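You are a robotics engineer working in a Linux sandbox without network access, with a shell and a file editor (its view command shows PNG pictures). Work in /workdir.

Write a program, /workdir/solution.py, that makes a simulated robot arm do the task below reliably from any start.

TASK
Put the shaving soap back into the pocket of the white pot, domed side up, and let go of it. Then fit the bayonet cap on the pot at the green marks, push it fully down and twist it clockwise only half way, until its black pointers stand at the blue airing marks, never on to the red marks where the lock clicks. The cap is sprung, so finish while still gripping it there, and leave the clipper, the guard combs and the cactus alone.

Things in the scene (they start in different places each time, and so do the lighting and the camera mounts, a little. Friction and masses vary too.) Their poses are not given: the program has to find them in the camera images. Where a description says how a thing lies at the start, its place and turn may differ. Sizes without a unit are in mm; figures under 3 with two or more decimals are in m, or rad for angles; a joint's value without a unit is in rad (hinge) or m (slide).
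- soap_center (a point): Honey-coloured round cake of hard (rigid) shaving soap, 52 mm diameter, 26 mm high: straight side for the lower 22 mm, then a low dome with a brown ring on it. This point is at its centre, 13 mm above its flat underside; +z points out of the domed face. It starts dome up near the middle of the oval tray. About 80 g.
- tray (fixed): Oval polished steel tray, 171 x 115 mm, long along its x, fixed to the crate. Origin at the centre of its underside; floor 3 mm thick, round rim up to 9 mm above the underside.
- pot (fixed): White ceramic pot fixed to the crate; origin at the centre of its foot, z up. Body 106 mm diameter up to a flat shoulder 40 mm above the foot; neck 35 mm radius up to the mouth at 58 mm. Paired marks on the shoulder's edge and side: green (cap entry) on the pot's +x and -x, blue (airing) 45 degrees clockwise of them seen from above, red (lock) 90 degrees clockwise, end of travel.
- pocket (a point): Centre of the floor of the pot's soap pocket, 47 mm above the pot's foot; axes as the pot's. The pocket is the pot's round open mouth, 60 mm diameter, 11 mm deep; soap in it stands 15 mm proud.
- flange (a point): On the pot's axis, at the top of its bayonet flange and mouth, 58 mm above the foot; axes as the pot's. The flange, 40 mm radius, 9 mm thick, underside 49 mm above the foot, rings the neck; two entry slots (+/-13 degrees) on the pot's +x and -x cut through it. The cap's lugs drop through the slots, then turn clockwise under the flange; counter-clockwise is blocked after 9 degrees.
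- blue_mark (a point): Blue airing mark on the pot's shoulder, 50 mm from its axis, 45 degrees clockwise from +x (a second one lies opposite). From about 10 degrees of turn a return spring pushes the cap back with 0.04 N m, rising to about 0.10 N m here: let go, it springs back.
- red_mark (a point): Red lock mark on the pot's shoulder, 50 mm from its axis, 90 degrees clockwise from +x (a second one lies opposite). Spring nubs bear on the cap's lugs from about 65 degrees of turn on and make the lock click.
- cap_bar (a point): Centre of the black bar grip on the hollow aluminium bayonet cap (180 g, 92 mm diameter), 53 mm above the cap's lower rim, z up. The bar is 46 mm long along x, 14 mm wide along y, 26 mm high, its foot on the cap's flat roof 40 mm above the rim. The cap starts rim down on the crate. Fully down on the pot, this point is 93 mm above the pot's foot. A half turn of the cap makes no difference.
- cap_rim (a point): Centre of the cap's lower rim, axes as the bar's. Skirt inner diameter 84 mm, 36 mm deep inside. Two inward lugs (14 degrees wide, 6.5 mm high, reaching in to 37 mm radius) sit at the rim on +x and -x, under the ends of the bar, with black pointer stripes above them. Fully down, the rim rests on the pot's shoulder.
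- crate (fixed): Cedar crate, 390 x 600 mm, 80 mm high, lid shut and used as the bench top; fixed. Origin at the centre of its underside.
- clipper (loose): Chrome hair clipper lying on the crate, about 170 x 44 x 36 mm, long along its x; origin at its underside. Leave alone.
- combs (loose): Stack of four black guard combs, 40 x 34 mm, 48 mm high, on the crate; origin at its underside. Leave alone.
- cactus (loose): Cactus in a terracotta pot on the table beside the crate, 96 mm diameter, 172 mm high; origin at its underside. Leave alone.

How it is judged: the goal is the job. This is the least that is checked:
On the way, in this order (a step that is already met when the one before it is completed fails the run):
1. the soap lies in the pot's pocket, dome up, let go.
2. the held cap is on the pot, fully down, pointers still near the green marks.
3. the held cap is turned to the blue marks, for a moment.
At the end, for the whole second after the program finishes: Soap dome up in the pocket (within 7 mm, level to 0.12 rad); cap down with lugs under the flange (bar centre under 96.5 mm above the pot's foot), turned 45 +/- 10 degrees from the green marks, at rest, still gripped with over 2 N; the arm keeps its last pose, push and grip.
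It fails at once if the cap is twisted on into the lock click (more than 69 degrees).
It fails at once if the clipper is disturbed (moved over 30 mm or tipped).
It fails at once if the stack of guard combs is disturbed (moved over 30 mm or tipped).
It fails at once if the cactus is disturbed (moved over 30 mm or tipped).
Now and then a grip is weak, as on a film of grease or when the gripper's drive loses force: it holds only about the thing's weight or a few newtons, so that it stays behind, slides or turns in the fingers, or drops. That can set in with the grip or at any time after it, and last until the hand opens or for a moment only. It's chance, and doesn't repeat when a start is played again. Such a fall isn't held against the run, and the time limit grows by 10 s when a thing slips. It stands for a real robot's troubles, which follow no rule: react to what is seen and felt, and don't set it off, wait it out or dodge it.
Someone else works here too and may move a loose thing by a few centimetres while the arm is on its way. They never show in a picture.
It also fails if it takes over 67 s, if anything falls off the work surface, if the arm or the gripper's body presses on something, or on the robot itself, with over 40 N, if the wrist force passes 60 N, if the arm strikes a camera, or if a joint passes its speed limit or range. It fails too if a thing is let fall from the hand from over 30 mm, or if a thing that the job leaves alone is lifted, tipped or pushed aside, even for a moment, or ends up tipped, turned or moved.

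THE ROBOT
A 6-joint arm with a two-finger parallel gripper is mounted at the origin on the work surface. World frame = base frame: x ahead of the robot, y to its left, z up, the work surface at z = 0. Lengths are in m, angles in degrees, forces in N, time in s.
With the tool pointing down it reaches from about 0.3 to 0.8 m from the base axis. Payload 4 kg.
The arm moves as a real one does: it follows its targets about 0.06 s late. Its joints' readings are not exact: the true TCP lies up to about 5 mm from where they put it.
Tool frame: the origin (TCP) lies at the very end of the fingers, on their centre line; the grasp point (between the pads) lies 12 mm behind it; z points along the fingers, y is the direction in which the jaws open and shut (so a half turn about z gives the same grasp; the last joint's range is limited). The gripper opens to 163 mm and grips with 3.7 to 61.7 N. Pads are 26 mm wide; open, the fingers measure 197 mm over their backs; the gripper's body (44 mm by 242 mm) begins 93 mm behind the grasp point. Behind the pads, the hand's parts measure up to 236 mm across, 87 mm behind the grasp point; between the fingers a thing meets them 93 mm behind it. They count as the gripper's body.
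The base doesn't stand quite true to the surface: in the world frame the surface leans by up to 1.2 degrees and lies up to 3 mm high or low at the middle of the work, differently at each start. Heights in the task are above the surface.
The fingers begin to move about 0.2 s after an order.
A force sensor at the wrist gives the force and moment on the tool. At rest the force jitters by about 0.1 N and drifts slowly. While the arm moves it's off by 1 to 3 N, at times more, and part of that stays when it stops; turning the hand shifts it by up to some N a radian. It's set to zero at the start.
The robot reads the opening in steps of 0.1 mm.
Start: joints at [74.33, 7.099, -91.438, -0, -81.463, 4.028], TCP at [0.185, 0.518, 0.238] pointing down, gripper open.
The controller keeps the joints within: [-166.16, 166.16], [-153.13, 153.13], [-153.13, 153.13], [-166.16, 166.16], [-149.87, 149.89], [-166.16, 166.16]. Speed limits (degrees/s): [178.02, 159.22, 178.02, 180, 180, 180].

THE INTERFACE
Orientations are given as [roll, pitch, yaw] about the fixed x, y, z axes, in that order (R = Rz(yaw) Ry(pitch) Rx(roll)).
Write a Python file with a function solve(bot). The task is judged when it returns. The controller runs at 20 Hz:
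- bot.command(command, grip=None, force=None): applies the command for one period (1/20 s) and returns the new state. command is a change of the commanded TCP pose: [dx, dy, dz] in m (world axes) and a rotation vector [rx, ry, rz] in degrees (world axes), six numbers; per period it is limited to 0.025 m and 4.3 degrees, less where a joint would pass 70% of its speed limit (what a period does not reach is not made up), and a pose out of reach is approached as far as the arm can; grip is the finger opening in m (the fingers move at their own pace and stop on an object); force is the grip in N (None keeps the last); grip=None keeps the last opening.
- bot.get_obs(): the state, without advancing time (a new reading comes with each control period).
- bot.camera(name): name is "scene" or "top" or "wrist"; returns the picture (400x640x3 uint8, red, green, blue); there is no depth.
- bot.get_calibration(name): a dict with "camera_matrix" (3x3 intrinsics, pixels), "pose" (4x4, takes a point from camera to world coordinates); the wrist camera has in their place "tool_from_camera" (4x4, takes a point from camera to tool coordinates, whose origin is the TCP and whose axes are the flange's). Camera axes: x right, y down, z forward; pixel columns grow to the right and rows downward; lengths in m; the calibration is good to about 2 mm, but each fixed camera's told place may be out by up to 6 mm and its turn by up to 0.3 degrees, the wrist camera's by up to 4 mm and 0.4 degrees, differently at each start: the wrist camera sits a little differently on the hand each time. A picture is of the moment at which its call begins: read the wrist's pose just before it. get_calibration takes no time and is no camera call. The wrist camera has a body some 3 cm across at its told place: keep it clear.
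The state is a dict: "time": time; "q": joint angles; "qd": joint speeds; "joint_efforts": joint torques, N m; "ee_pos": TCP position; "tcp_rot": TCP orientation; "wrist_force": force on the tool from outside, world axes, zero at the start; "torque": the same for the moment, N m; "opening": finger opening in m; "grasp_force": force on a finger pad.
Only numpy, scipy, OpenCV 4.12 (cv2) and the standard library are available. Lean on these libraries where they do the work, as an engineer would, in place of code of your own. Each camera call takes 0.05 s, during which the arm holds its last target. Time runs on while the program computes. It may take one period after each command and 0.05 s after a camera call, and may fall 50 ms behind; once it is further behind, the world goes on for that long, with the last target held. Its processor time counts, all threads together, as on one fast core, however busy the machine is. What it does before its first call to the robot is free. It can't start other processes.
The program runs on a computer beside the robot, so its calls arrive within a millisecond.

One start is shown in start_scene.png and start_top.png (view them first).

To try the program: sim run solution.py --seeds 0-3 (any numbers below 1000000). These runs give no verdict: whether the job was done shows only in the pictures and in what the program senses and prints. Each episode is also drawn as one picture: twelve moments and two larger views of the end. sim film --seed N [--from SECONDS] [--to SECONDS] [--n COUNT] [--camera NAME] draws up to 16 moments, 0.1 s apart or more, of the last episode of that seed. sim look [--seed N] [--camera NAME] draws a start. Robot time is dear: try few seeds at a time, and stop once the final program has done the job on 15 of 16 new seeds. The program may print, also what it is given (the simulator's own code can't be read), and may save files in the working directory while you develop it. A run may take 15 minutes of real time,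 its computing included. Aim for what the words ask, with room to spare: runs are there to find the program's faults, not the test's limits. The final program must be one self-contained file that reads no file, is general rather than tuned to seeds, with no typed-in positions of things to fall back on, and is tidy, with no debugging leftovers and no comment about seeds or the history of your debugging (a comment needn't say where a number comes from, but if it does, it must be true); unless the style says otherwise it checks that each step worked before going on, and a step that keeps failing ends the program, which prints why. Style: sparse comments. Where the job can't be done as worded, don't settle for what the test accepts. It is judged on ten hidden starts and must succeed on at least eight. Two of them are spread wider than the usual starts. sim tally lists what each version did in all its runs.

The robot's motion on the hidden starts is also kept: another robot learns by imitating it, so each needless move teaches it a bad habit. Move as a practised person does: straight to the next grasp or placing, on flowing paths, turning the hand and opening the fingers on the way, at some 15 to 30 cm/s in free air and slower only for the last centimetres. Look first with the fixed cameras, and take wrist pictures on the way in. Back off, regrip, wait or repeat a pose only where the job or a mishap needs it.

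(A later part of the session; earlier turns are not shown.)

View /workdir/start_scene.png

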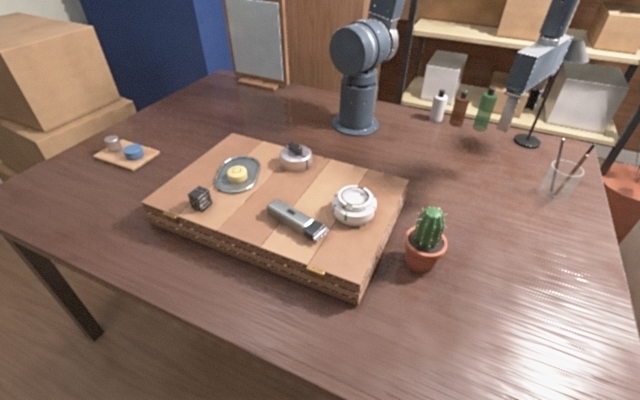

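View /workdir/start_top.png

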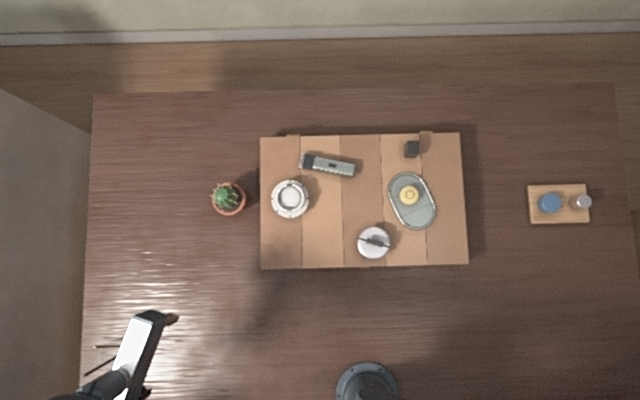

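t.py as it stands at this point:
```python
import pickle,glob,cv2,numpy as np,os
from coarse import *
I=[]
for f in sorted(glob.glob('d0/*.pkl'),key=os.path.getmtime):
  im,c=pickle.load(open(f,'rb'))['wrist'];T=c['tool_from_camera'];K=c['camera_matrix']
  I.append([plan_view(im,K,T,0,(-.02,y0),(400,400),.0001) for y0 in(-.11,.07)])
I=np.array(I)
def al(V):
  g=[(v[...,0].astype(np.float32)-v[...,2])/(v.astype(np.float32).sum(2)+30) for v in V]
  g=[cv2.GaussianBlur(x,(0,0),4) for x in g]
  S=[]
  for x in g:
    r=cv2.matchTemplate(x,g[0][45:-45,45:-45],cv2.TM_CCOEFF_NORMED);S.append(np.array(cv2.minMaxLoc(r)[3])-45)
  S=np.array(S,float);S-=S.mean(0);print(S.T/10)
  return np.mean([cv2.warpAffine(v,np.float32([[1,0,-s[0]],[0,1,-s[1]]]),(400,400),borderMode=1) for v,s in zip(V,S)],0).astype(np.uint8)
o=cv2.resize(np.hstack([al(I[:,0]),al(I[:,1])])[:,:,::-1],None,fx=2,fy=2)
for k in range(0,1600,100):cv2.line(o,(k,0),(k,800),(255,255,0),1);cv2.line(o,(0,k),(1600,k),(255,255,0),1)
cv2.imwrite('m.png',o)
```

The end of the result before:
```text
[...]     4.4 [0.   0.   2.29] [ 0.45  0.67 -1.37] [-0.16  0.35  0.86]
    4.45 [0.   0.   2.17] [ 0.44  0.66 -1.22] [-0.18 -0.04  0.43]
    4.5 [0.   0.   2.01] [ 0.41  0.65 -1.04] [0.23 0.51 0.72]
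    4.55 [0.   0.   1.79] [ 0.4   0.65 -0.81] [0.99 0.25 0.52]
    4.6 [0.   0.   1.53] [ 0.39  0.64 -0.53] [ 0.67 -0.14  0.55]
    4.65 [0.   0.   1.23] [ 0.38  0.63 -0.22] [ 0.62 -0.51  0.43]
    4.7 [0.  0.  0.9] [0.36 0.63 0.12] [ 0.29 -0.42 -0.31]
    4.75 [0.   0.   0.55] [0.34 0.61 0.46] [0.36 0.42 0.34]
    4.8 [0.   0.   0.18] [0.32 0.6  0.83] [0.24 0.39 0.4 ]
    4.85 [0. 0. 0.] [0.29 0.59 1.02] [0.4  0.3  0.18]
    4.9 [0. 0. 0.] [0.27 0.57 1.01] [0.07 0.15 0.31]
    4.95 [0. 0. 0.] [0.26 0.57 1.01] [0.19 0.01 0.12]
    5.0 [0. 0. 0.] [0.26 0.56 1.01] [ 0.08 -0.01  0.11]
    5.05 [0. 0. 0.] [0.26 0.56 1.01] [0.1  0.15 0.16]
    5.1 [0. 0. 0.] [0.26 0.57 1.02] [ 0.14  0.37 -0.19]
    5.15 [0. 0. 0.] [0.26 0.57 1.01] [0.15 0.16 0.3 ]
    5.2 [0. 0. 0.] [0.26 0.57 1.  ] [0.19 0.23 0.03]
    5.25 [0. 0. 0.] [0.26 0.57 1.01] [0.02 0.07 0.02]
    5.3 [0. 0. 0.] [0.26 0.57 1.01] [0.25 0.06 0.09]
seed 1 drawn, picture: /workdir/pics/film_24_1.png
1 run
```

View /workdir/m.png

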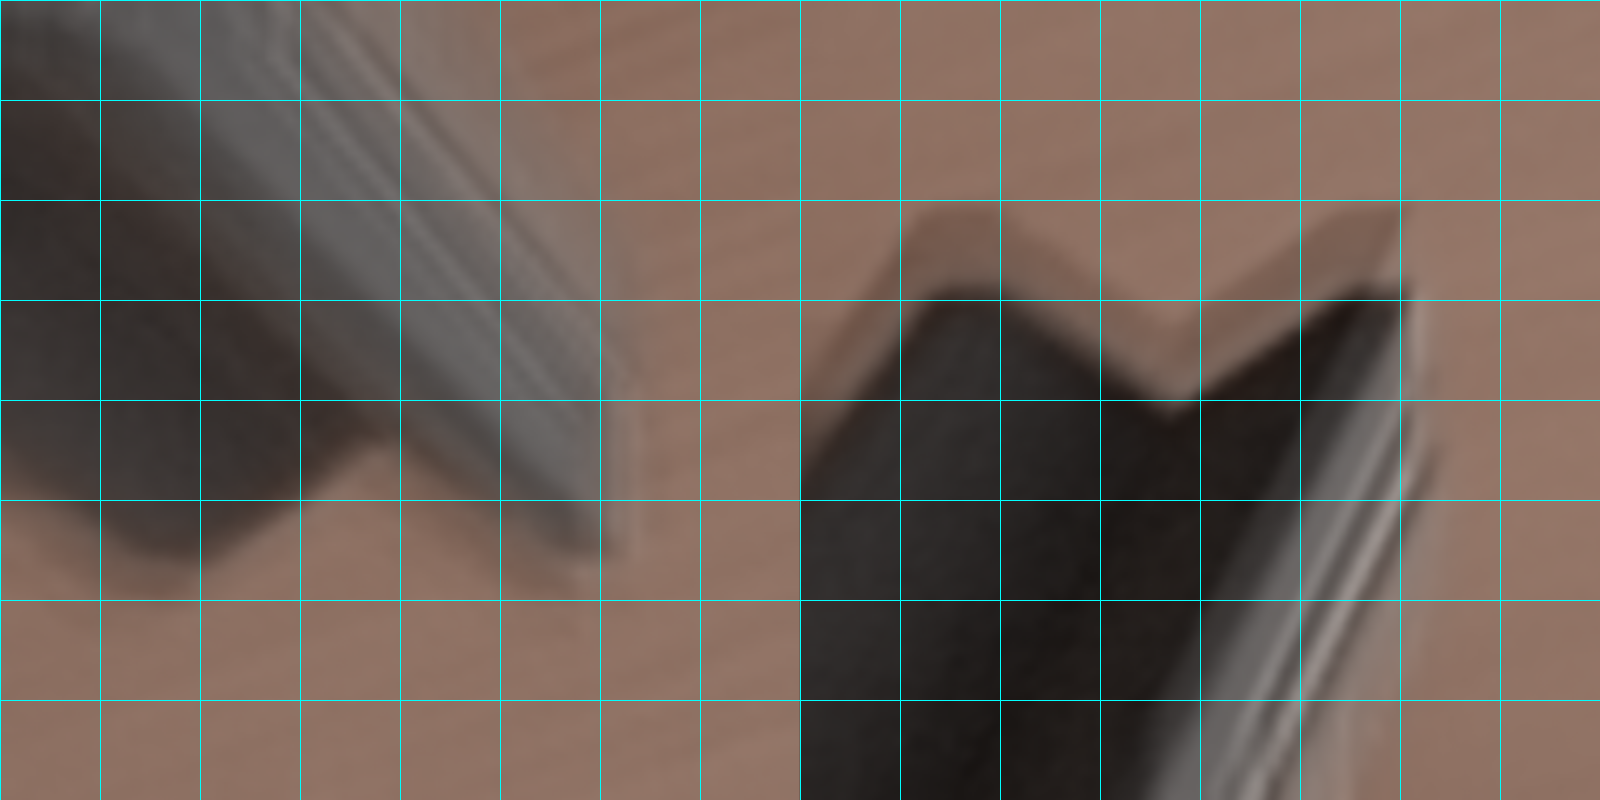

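```bash
cd /workdir; cat > vis.py <<'E'
"""Put the soap in the pot, fit the bayonet cap and hold it at the blue airing marks."""
import cv2
import numpy as np
from scipy.optimize import least_squares
from scipy.spatial.transform import Rotation

cv2.setNumThreads(1)

# Heights are above each thing's underside. A pose is [x, y, z, roll, pitch, yaw] in m and degrees.
CRATE_TOP, TRAY_FLOOR = 0.080, 0.003
SOAP_R, SOAP_SIDE, SOAP_H, RING_R, RING_H = 0.026, 0.022, 0.026, 0.0113, 0.0255
POT_R, SHOULDER, POCKET, MOUTH, FLANGE_R, MARK_R = 0.053, 0.040, 0.047, 0.058, 0.040, 0.050
CAP_R, ROOF, BAR_TOP, BAR_HALF_X, BAR_HALF_Y = 0.046, 0.040, 0.066, 0.023, 0.007
ROOF_R = 0.0455
MARK_ANGLES = np.array([0, 180, -45, 135, -90, 90.0])
MARK_COLOURS = (1, 1, 2, 2, 0, 0)


class Failure(Exception):
    pass


# ---------------------------------------------------------------- geometry

def matrix(pose):
    m = np.eye(4)
    m[:3, :3] = Rotation.from_euler("xyz", pose[3:], degrees=True).as_matrix()
    m[:3, 3] = pose[:3]
    return m


def pose_of(m):
    return np.r_[m[:3, 3], Rotation.from_matrix(m[:3, :3]).as_euler("xyz", degrees=True)]


def apply(m, points):
    return np.asarray(points) @ m[:3, :3].T + m[:3, 3]


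def wrap(angle, period=180.0):
    return (angle + period / 2) % period - period / 2


def circle(radius, z, degrees=np.arange(0, 360, 5)):
    a = np.radians(degrees)
    return np.stack([radius * np.cos(a), radius * np.sin(a), np.full(a.shape, z)], -1)


def cylinder(radius, z0, z1):
    return np.vstack([circle(radius, z0), circle(radius, z1)])


def box(xs, ys, zs):
    return np.array([[x, y, z] for x in xs for y in ys for z in zs])


def round_edge(radius, z):
    """Points on an outline, and the directions in which it runs (outside on the right)."""
    return circle(radius, z), circle(1.0, 0.0, np.arange(90, 450, 5))


def straight_edge(a, b, count):
    along = np.subtract(b, a)
    return np.linspace(a, b, count + 4)[2:-2], np.tile(along / np.linalg.norm(along), (count, 1))


BAR = box((-BAR_HALF_X, BAR_HALF_X), (-BAR_HALF_Y, BAR_HALF_Y), (ROOF, BAR_TOP))
SOAP_SOLID = cylinder(SOAP_R, 0, SOAP_SIDE)
CAP_SOLID = cylinder(CAP_R, 0, ROOF)


# ---------------------------------------------------------------- pictures

class View:
    """A picture with its camera, and a mask of the pixels that nothing known covers."""

    def __init__(self, image, intrinsics, camera):
        self.rgb = image.astype(np.float32)
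        self.eye = camera[:3, 3]
        self.projection = intrinsics @ np.linalg.inv(camera)[:3]
        self.free = np.ones(image.shape[:2], np.uint8)

    def project(self, points):
        p = points @ self.projection[:, :3].T + self.projection[:, 3]
        return p[..., :2] / p[..., 2:]

    def outline(self, points):
        return cv2.convexHull(np.round(self.project(points)).astype(np.int32))

    def hide(self, points):
        cv2.fillConvexPoly(self.free, self.outline(points), 0)

    def sample(self, pixels):
        pixels = pixels.astype(np.float32)
        return (cv2.remap(self.rgb, pixels, None, cv2.INTER_LINEAR),
                cv2.remap(self.free, pixels, None, cv2.INTER_NEAREST) > 0)

    def plan(self, centre, half, step):
        """The level square around a point, seen from above: colours, mask and each cell's place."""
        ticks = np.arange(-round(half / step), round(half / step) + 1) * step
        x, y = np.meshgrid(ticks, ticks)
        cells = centre + np.dstack([x, y, 0 * x])
        return (*self.sample(self.project(cells)), cells)


def ramp(value, zero, one):
    return np.clip((value - zero) / (one - zero), 0, 1)


def brightness(rgb):
    return (rgb[..., 0] + rgb[..., 1] + rgb[..., 2]) / 3


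def greyness(rgb):
    return ramp((rgb[..., 0] - rgb[..., 2]) / (3 * brightness(rgb) + 30), 0.11, 0.05)


def yellowness(rgb):
    r, g, b = np.moveaxis(rgb, -1, 0) / (3 * brightness(rgb) + 30)
    return ramp(2 * g - r - b, 0.015, 0.055) * ramp(r - g, 0, 0.01)


def markness(rgb):
    r, g, b = np.moveaxis(rgb, -1, 0) / (3 * brightness(rgb) + 30)
    return np.stack([ramp(r - g, 0.12, 0.26), ramp(g - np.maximum(r, b), 0.025, 0.12),
                     ramp(b - np.maximum(r, g), 0.03, 0.18)], -1)


def ring_mean(value, free, inner, outer, step):
    n = int(outer / step) + 1
    r = np.hypot(*np.mgrid[-n:n + 1, -n:n + 1]) * step
    kernel = ((r >= inner) & (r <= outer)).astype(np.float32)
    kernel /= kernel.sum()
    total, weight = (cv2.filter2D(a.astype(np.float32), -1, kernel, borderType=cv2.BORDER_CONSTANT)
                     for a in (value * free, free))
    return total / np.maximum(weight, 0.6)


def peak(score, cells):
    at = np.unravel_index(score.argmax(), score.shape)
    return cells[at], score[at]


def spot_soap(view, centre, half, step):
    rgb, free, cells = view.plan(centre + [0, 0, SOAP_SIDE], half, step)
    yellow = yellowness(rgb)
    at, score = peak(ring_mean(yellow, free, 0, 0.025, step) - ring_mean(yellow, free, 0.032, 0.045, step), cells)
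    return np.r_[at[:2], centre[2], 0, 0, 0] if score > 0.3 else None


def spot_pot(view, centre, half, step):
    rgb, free, cells = view.plan(centre + [0, 0, SHOULDER], half, step)
    light = greyness(rgb) * ramp(brightness(rgb), 70, 120)
    dark = ramp(brightness(rgb), 130, 80)
    at, score = peak(ring_mean(light - yellowness(rgb), free, 0, 0.05, step) - ring_mean(light, free, 0.058, 0.07, step)
                     - 3 * ring_mean(dark, free, 0, 0.02, step), cells)
    return np.r_[at[:2], centre[2], 0, 0, 0] if score > 0.5 else None


def spot_cap(view, centre, half, step, pot=None):
    """A grey disc with a dark middle; its turn is that of the darkest diameter."""
    rgb, free, cells = view.plan(centre + [0, 0, ROOF], half, step)
    grey, level = greyness(rgb), brightness(rgb)
    light = grey * ramp(level, 50, 100)
    roof, middle = (ring_mean(level, free, *radii, step) for radii in ((0.028, 0.044), (0, 0.012)))
    score = (ring_mean(light, free, 0.028, 0.044, step) - ring_mean(light, free, 0.051, 0.062, step)
             + 0.6 * ramp(middle / (roof + 1), 1.0, 0.5) * ring_mean(grey, free, 0, 0.028, step))
    if pot is not None:
        score[np.linalg.norm(cells[..., :2] - pot[:2], axis=-1) < 0.08] = 0
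    at, score = peak(score, cells)
    if score < 0.6:
        return None
    spokes = np.stack([circle(r, 0, np.arange(0, 360, 2)) for r in np.linspace(0.02, 0.042, 12)])
    rgb, free = view.sample(view.project(at + spokes))
    level = np.where(free, brightness(rgb), np.median(brightness(rgb)[free])).reshape(24, 90).mean(0)
    yaw = 2.0 * np.argmin(level + np.roll(level, 1) + np.roll(level, -1))
    return np.r_[at[:2], centre[2], 0, 0, yaw]


def solve_pose(residuals, guess, prior, spread):
    """Robust least squares for the pose entries whose prior spread is not zero."""
    spread = np.asarray(spread, float)
    loose = spread > 0

    def expand(u):
        pose = prior.copy()
        pose[loose] += u * spread[loose]
        return pose

    def cost(u):
        r = residuals(expand(u))
        return np.r_[np.sign(r) * np.sqrt(np.log1p(r * r)), u]

    return expand(least_squares(cost, (guess - prior)[loose] / spread[loose], method="lm", ftol=1e-3, xtol=1e-3).x)


def line_cue(rgb, width):
    level = np.log(brightness(rgb) + 20)
    return np.minimum(np.roll(level, width, 1), np.roll(level, -width, 1)) * 0.5 + \
        (np.roll(level, width, 1) + np.roll(level, -width, 1)) * 0.25 - level


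def step_cue(value):
    return np.roll(value, -2, 1) - np.roll(value, 2, 1)


CUES = {
    "ring": lambda rgb: line_cue(rgb, 5),
    "stripe": lambda rgb: line_cue(rgb, 12),
    "dark": lambda rgb: step_cue(np.log(brightness(rgb) + 20)),
    "metal": lambda rgb: 3 * step_cue((rgb[..., 0] - rgb[..., 2]) / (3 * brightness(rgb) + 30)),
    "pad": lambda rgb: step_cue(1.5 * rgb[..., 0] - rgb[..., 2]) / 100,
}


def fit_edges(view, edges, prior, spread, reaches):
    """Fit a model's edges to the picture. Returns the pose and the number of points that agree, per cue."""
    pose = prior
    for reach in reaches:
        body, found = matrix(pose), []
        offsets = np.arange(-reach - 6, reach + 6.1, 0.5)
        for cue, points, tangents in edges(body):
            pixels = view.project(apply(body, points))
            along = view.project(apply(body, points + 1e-3 * tangents)) - pixels
            normals = along[:, ::-1] * [-1, 1] / np.linalg.norm(along, axis=1, keepdims=True)
            rgb, free = view.sample(pixels[:, None] + normals[:, None] * offsets[:, None])
            score = cv2.GaussianBlur(CUES[cue](rgb), (9, 1), 1.6)
            best, rows = 12 + score[:, 12:-12].argmax(1), np.arange(len(points))
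            before, top, after = (score[rows, best + i] for i in (-1, 0, 1))
            shift = offsets[best] + 0.25 * (before - after) / np.minimum(before + after - 2 * top, -1e-6)
            keep = (top > 0.07) & (top >= np.maximum(before, after)) & free[:, 8:-8].all(1)
            found += zip([cue] * keep.sum(), points[keep], normals[keep], (pixels + normals * shift[:, None])[keep])
        if len(found) < 15:
            return prior, dict.fromkeys(CUES, 0)
        cues, points, normals, targets = map(np.array, zip(*found))

        def error(p):
            return ((view.project(apply(matrix(p), points)) - targets) * normals).sum(1)

        pose = solve_pose(lambda p: error(p) / max(0.5, reach / 3), pose, prior, spread)
    agree = np.abs(error(pose)) < 1.2
    view.dbg = (targets, agree, error(pose), cues)
    return pose, {cue: int((agree & (cues == cue)).sum()) for cue in CUES}


def fit_soap(view, guess):
    """The pose from the brown ring, which shows only if the dome is up."""
    ring = [("ring", *round_edge(RING_R, RING_H))]
    pose, count = fit_edges(view, lambda body: ring, guess, [0.01, 0.01, 0.015, 0, 0, 0], (9, 4, 2))
    return pose if count["ring"] >= 36 else None


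def fit_cap(view, guess, tilt=0.0):
    def edges(body):
        eye = apply(np.linalg.inv(body), view.eye)
        bar = view.outline(apply(body, BAR))
        stripe = [np.vstack(part) for part in zip(*(
            straight_edge((s * BAR_HALF_X, 0, ROOF), (s * CAP_R, 0, ROOF), 14) for s in (1, -1)))]
        for cue, (points, tangents) in (("metal", round_edge(ROOF_R, ROOF)), ("stripe", stripe)):
            seen = np.array([cv2.pointPolygonTest(bar, p, True) < -2 for p in view.project(apply(body, points)).tolist()])
            if seen.any():
                yield cue, points[seen], tangents[seen]
        corners = BAR[[1, 5, 7, 3]]
        for a, b in zip(corners, np.roll(corners, -1, 0)):
            if np.cross(b - a, [0, 0, 1]) @ (eye - a) < 0:
                yield ("dark", *straight_edge(a, b, 12))

    pose, count = fit_edges(view, edges, guess, [0.01, 0.01, 0.015, tilt, tilt, 10], (7, 3, 2))
    view.count = count
    return pose if count["metal"] >= 18 and count["stripe"] >= 6 else None


def spot_marks(view, pot):
    """The place and turn, near a rough place, at which the six coloured dots match best."""
    step, reach = 0.0015, 12
    rgb, free, cells = view.plan(pot[:3] + [0, 0, SHOULDER], 0.075, step)
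    marks = cv2.GaussianBlur(markness(rgb) * free[..., None], (0, 0), 1.3)
    middle, scores = len(cells) // 2, []
    for yaw in range(0, 180, 2):
        corners = np.round(circle(MARK_R, 0, MARK_ANGLES + yaw)[:, :2] / step).astype(int) + middle - reach
        scores.append(sum(marks[j:j + 2 * reach + 1, i:i + 2 * reach + 1, colour]
                          for (i, j), colour in zip(corners, MARK_COLOURS)))
    turn, j, i = np.unravel_index(np.argmax(scores), np.shape(scores))
    return np.r_[cells[middle - reach + j, middle - reach + i, :2], pot[2], 0, 0, 2.0 * turn]


def fit_pot(view, guess, spread):
    """Fit the dots on the shoulder. Returns the pose and the number of dots that agree."""
    dots, pose = circle(MARK_R, SHOULDER, MARK_ANGLES), guess
    for _ in range(3):
        body, used, targets = matrix(pose), [], []
        view.hide(apply(body, circle(FLANGE_R - 0.001, MOUTH)))
        for dot, centre, colour in zip(dots, apply(body, dots), MARK_COLOURS):
            rgb, free, cells = view.plan(centre, 0.006, 0.0004)
            near = np.linalg.norm(cells - centre, axis=-1)
            on_shoulder = np.linalg.norm(cells[..., :2] - pose[:2], axis=-1) < MARK_R + 0.004
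            weight = markness(rgb)[..., colour] * (near < 0.006) * on_shoulder * free
            weight = ramp(weight / max(weight.max(), 0.3), 0.2, 0.7)
            if free[near < 0.0035].all() and weight.sum() * 0.0004 ** 2 > 10e-6:
                used.append(dot)
                targets.append(view.project(np.average(cells.reshape(-1, 3), axis=0, weights=weight.ravel())))
        if not used:
            return guess, 0

        def error(p):
            return view.project(apply(matrix(p), used)) - targets

        pose = solve_pose(lambda p: error(p).ravel() / 0.7, pose, guess, spread)
    view.dots = (np.array(used), np.array(targets), error(pose))
    return pose, int((np.linalg.norm(error(pose), axis=1) < 1.5).sum())


def refine_mount(image, intrinsics, mount, opening):
    """Correct the wrist camera's told mount from the V-grooved finger tips in its picture."""
    edges, to_camera = [], np.linalg.inv(mount)
    for side in (1, -1):
        tip = np.array([[0.009, opening / 2, 0], [0, opening / 2 + 0.006, 0], [-0.009, opening / 2, 0]]) * [1, side, 1]
        tip = apply(to_camera, tip[::side])
        edges += [("pad", *straight_edge(a, b, 12)) for a, b in zip(tip, tip[1:])]
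    view = View(image, intrinsics, np.eye(4))
    shift, count = fit_edges(view, lambda body: edges, np.zeros(6), [0.003, 0.003, 0.003, 0.2, 0.2, 0.3], (9, 4, 2))
    refine_mount.v = view
    if count["pad"] < 24:
        print("finger tips not seen clearly: using the told camera mount")
        return mount
    return mount @ np.linalg.inv(matrix(shift))


def wrist_view(image, intrinsics, mount, state):
    tool = matrix(np.r_[state["ee_pos"], state["tcp_rot"]])
    view = View(image, intrinsics, tool @ mount)
    view.tool = tool
    gap = state["opening"] / 2
    for side in (1, -1):
        view.hide(apply(tool, box((-0.014, 0.014), (side * (gap - 0.001), side * (gap + 0.014)), (0.001, -0.1))))
    view.hide(apply(tool, box((-0.05, 0.019), (-0.12, 0.12), (-0.1,))))
    return view
E
cat > t.py <<'E'
import pickle,glob,os,time
from vis import *
np.set_printoptions(precision=2,suppress=True,linewidth=160)
S=np.array([1e3,1e3,1e3,1,1,1])
for f in sorted(glob.glob('d0/*.pkl'),key=os.path.getmtime):
  D=pickle.load(open(f,'rb'));im,c=D['wrist'];T=c['tool_from_camera'];K=c['camera_matrix']
  m=refine_mount(im,K,T,D['obs']['opening']);d=refine_mount.v.dbg
  im,c=D['top'];v=View(im,c['camera_matrix'],c['pose']);c0=np.array([.55,0,.08]);t=time.time()
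  p=spot_pot(v,c0,.42,.004)
  print((pose_of(m)-pose_of(T))*S,d[1].sum(),d[2].std().round(2),p[:2],spot_soap(v,c0,.42,.004)[:2],spot_cap(v,c0,.42,.004,p)[[0,1,5]],round(time.time()-t,3))
I=[]
for f in sorted(glob.glob('d1/*.pkl'),key=os.path.getmtime):
  top,o,c,L=pickle.load(open(f,'rb'));K=c['camera_matrix'];m=refine_mount(L[0][2],K,c['tool_from_camera'],L[0][1]['opening'])
  for tag,s,im in L[1:]:
    t=time.time();v=wrist_view(im,K,m,s);k=tag.rstrip('m');c0=np.r_[o[k][0],.08];e=''
    if k=='soap': g=spot_soap(v,c0,.09,.002);p=fit_soap(v,g)
    if k=='cap': g=spot_cap(v,c0,.11,.002);p=fit_cap(v,g);e=v.count,fit_cap(v,g,10)*S
    if k=='pot': g=spot_marks(v,np.r_[c0,0,0,0]);p,e=fit_pot(v,g,[.01,.01,.015,0,0,10]);e=e,v.dots[2].ravel()
    print(tag,g*S,p*S if p is not None else None,e,round(time.time()-t,3))
    im=(im[:,:,::-1]*(0.6+0.4*v.free[...,None])).astype(np.uint8);cx,cy=v.project(g[:3]+[0,0,.04]).astype(int)
    im=cv2.resize(im[cy-80:cy+80,cx-80:cx+80],None,fx=2,fy=2)
    pts=zip(v.dots[1],[1]*6) if k=='pot' else zip(*v.dbg[:2])
    for q,a in pts: cv2.circle(im,tuple(np.round((q-[cx-80,cy-80]+.5)*2-.5).astype(int).tolist()),1,(0,255,0) if a else (0,0,255),-1)
    I.append(im)
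cv2.imwrite('m.png',np.vstack([np.hstack(I[i:i+6]) for i in range(0,24,6)]))
E
python3 t.py
```

View /workdir/m.png

```text
[ 2.31 -1.54  1.71  0.03  0.04  0.24] 48 0.11 [0.47 0.11] [ 0.65 -0.05] [ 0.57 -0.24  4.  ] 0.063
[ 0.02 -0.61  2.47  0.01  0.01  0.11] 48 0.11 [ 0.49 -0.22] [ 0.51 -0.07] [ 0.6  0.1 84. ] 0.064
[ 0.88  2.45  2.36  0.02  0.01 -0.1 ] 47 0.32 [ 0.55 -0.12] [0.52 0.02] [ 0.57  0.24 70.  ] 0.072
[ 2.83 -1.4   0.35  0.04 -0.07 -0.14] 47 0.14 [ 0.59 -0.03] [0.46 0.2 ] [  0.58  -0.22 150.  ] 0.067
[-0.59 -0.74 -2.17 -0.02  0.07  0.25] 48 0.1 [ 0.56 -0.06] [0.68 0.2 ] [  0.5   -0.23 138.  ] 0.067
[-2.37 -1.68 -0.59 -0.04 -0.02  0.03] 48 0.12 [0.58 0.19] [ 0.55 -0.2 ] [  0.45   0.1  106.  ] 0.069
[ 0.48 -1.71  3.8   0.02 -0.    0.14] 48 0.08 [0.52 0.18] [ 0.65 -0.2 ] [  0.57   0.06 164.  ] 0.069
[0.34 0.21 1.93 0.01 0.05 0.17] 48 0.12 [0.55 0.21] [ 0.65 -0.03] [ 0.46 -0.22 22.  ] 0.069
[ 1.04  0.33  1.95  0.02 -0.06 -0.19] 48 0.08 [0.5  0.08] [ 0.55 -0.14] [ 0.57  0.21 46.  ] 0.069
[ 0.   -2.2   2.1   0.01 -0.01  0.13] 48 0.12 [0.51 0.21] [ 0.51 -0.04] [  0.61  -0.21 100.  ] 0.071
[ 2.34  1.86 -1.24  0.02  0.1   0.2 ] 48 0.12 [0.62 0.15] [ 0.51 -0.13] [  0.6   -0.24 108.  ] 0.072
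[ 3.14 -2.16 -0.31  0.04 -0.04 -0.03] 48 0.12 [0.47 0.  ] [ 0.47 -0.18] [  0.56   0.2  150.  ] 0.071
[-2.12  0.5   4.26 -0.01 -0.13 -0.4 ] 44 0.53 [0.54 0.1 ] [ 0.54 -0.09] [  0.45  -0.23 144.  ] 0.049
[ 0.1  -2.77  2.77  0.01 -0.06  0.01] 48 0.09 [0.54 0.16] [0.65 0.06] [  0.59  -0.18 128.  ] 0.049
[ 1.87 -1.42  1.4   0.03  0.01  0.12] 48 0.1 [ 0.61 -0.2 ] [0.51 0.06] [ 0.56  0.24 20.  ] 0.046
[-0.14  2.97  3.56  0.02  0.05  0.03] 48 0.28 [0.61 0.11] [ 0.53 -0.1 ] [ 0.46  0.14 76.  ] 0.052
[ 2.21 -0.13  3.05  0.04 -0.03 -0.05] 48 0.12 [0.47 0.14] [ 0.59 -0.01] [  0.51  -0.24 122.  ] 0.053
[-2.07 -0.29  3.71 -0.01 -0.08 -0.17] 48 0.09 [0.46 0.08] [ 0.5  -0.15] [ 0.57  0.18 88.  ] 0.047
[ 2.45 -1.21  3.49  0.05 -0.06 -0.1 ] 48 0.11 [0.56 0.06] [ 0.57 -0.1 ] [ 0.57  0.21 36.  ] 0.048
[ 0.89  1.19  0.71  0.01 -0.05 -0.2 ] 48 0.09 [ 0.62 -0.2 ] [ 0.5  -0.06] [  0.51   0.25 116.  ] 0.05
soapm [640. -48.  80.   0.   0.   0.] [639.87 -43.92  93.85   0.     0.     0.  ]  0.013
soap [642. -50.  80.   0.   0.   0.] [643.21 -47.95  95.26   0.     0.     0.  ]  0.011
soap [642. -50.  80.   0.   0.   0.] [643.58 -48.24  93.26   0.     0.     0.  ]  0.01
soap [642. -52.  80.   0.   0.   0.] [643.65 -48.59  90.99   0.     0.     0.  ]  0.011
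potm [464.  110.5  80.    0.    0.  148. ] [463.74 110.94  81.59   0.     0.   147.49] (4, array([-0.14, -0.14,  0.11, -0.14,  0.1 ,  0.2 , -0.07,  0.08])) 0.013
pot [464.  110.5  80.    0.    0.  148. ] [463.69 111.05  80.39   0.     0.   147.31] (4, array([-0.07, -0.09,  0.01,  0.16,  0.02, -0.01,  0.04, -0.06])) 0.014
pot [464.  110.5  80.    0.    0.  148. ] [463.71 110.79  80.52   0.     0.   147.27] (3, array([-0.03, -0.33, -0.06,  0.22,  0.09,  0.07])) 0.013
pot [464.  110.5  80.    0.    0.  148. ] [463.69 110.4   80.16   0.     0.   147.37] (3, array([-0.14, -0.06,  0.08,  0.09,  0.05, -0.03])) 0.015
capm [ 572. -241.   80.    0.    0.    6.] [ 569.55 -241.78   68.61    0.      0.      3.54] ({'ring': 0, 'stripe': 21, 'dark': 23, 'metal': 56, 'pad': 0}, array([ 571.03, -240.99,   68.52,    0.89,   -1.94,    3.79])) 0.034
cap [ 572. -241.   80.    0.    0.    4.] [ 570.04 -240.1    70.41    0.      0.      3.83] ({'ring': 0, 'stripe': 21, 'dark': 13, 'metal': 61, 'pad': 0}, array([ 571.43, -238.04,   71.83,    2.87,   -1.55,    3.55])) 0.031
cap [ 572. -241.   80.    0.    0.    4.] [ 568.94 -240.87   69.29    0.      0.      3.82] ({'ring': 0, 'stripe': 14, 'dark': 20, 'metal': 46, 'pad': 0}, array([ 570.22, -238.7 ,   70.41,    2.49,   -1.39,    3.1 ])) 0.032
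cap [ 572. -241.   80.    0.    0.    4.] [ 568.69 -241.29   69.99    0.      0.      4.52] ({'ring': 0, 'stripe': 11, 'dark': 20, 'metal': 37, 'pad': 0}, array([ 569.96, -239.15,   70.76,    2.15,   -1.4 ,    3.89])) 0.035
soapm [449. 206.  80.   0.   0.   0.] [448.95 209.55  93.76   0.     0.     0.  ]  0.01
soap [449. 206.  80.   0.   0.   0.] [450.66 208.18  95.34   0.     0.     0.  ]  0.01
soap [449. 206.  80.   0.   0.   0.] [450.77 208.14  92.75   0.     0.     0.  ]  0.011
soap [449. 206.  80.   0.   0.   0.] [450.82 208.14  90.89   0.     0.     0.  ]  0.01
potm [582.5 -23.   80.    0.    0.  152. ] [582.13 -23.52  76.9    0.     0.   152.54] (2, array([ 0.02, -0.01, -0.02,  0.01])) 0.014
pot [582.5 -21.5  80.    0.    0.  152. ] [581.4  -22.9   75.31   0.     0.   152.72] (3, array([-0.15,  0.03,  0.15,  0.03, -0.01, -0.06])) 0.015
pot [582.5 -21.5  80.    0.    0.  152. ] [581.4  -22.96  75.02   0.     0.   152.6 ] (3, array([-0.17,  0.02,  0.16,  0.04,  0.01, -0.07])) 0.017
pot [582.5 -21.5  80.    0.    0.  152. ] [581.31 -23.17  74.88   0.     0.   152.78] (3, array([-0.29,  0.09,  0.26,  0.02,  0.02, -0.12])) 0.025
capm [ 594. -225.   80.    0.    0.  152.] [ 591.25 -225.34   65.47    0.      0.    150.9 ] ({'ring': 0, 'stripe': 23, 'dark': 22, 'metal': 68, 'pad': 0}, array([ 592.33, -224.9 ,   65.53,   -1.18,    0.89,  151.01])) 0.038
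cap [ 594. -223.   80.    0.    0.  150.] [ 591.47 -223.34   65.18    0.      0.    150.9 ] ({'ring': 0, 'stripe': 23, 'dark': 21, 'metal': 66, 'pad': 0}, array([ 592.41, -222.66,   65.29,   -1.29,    0.63,  150.73])) 0.036
cap [ 594. -225.   80.    0.    0.  152.] [ 591.24 -223.35   65.01    0.      0.    151.45] ({'ring': 0, 'stripe': 12, 'dark': 15, 'metal': 61, 'pad': 0}, array([ 592.35, -222.26,   65.43,   -2.09,    0.56,  151.41])) 0.046
cap [ 594. -225.   80.    0.    0.  152.] [ 591.03 -223.63   65.96    0.      0.    150.09] ({'ring': 0, 'stripe': 14, 'dark': 20, 'metal': 44, 'pad': 0}, array([ 592.24, -222.71,   65.58,   -1.64,    0.89,  149.92])) 0.052
```

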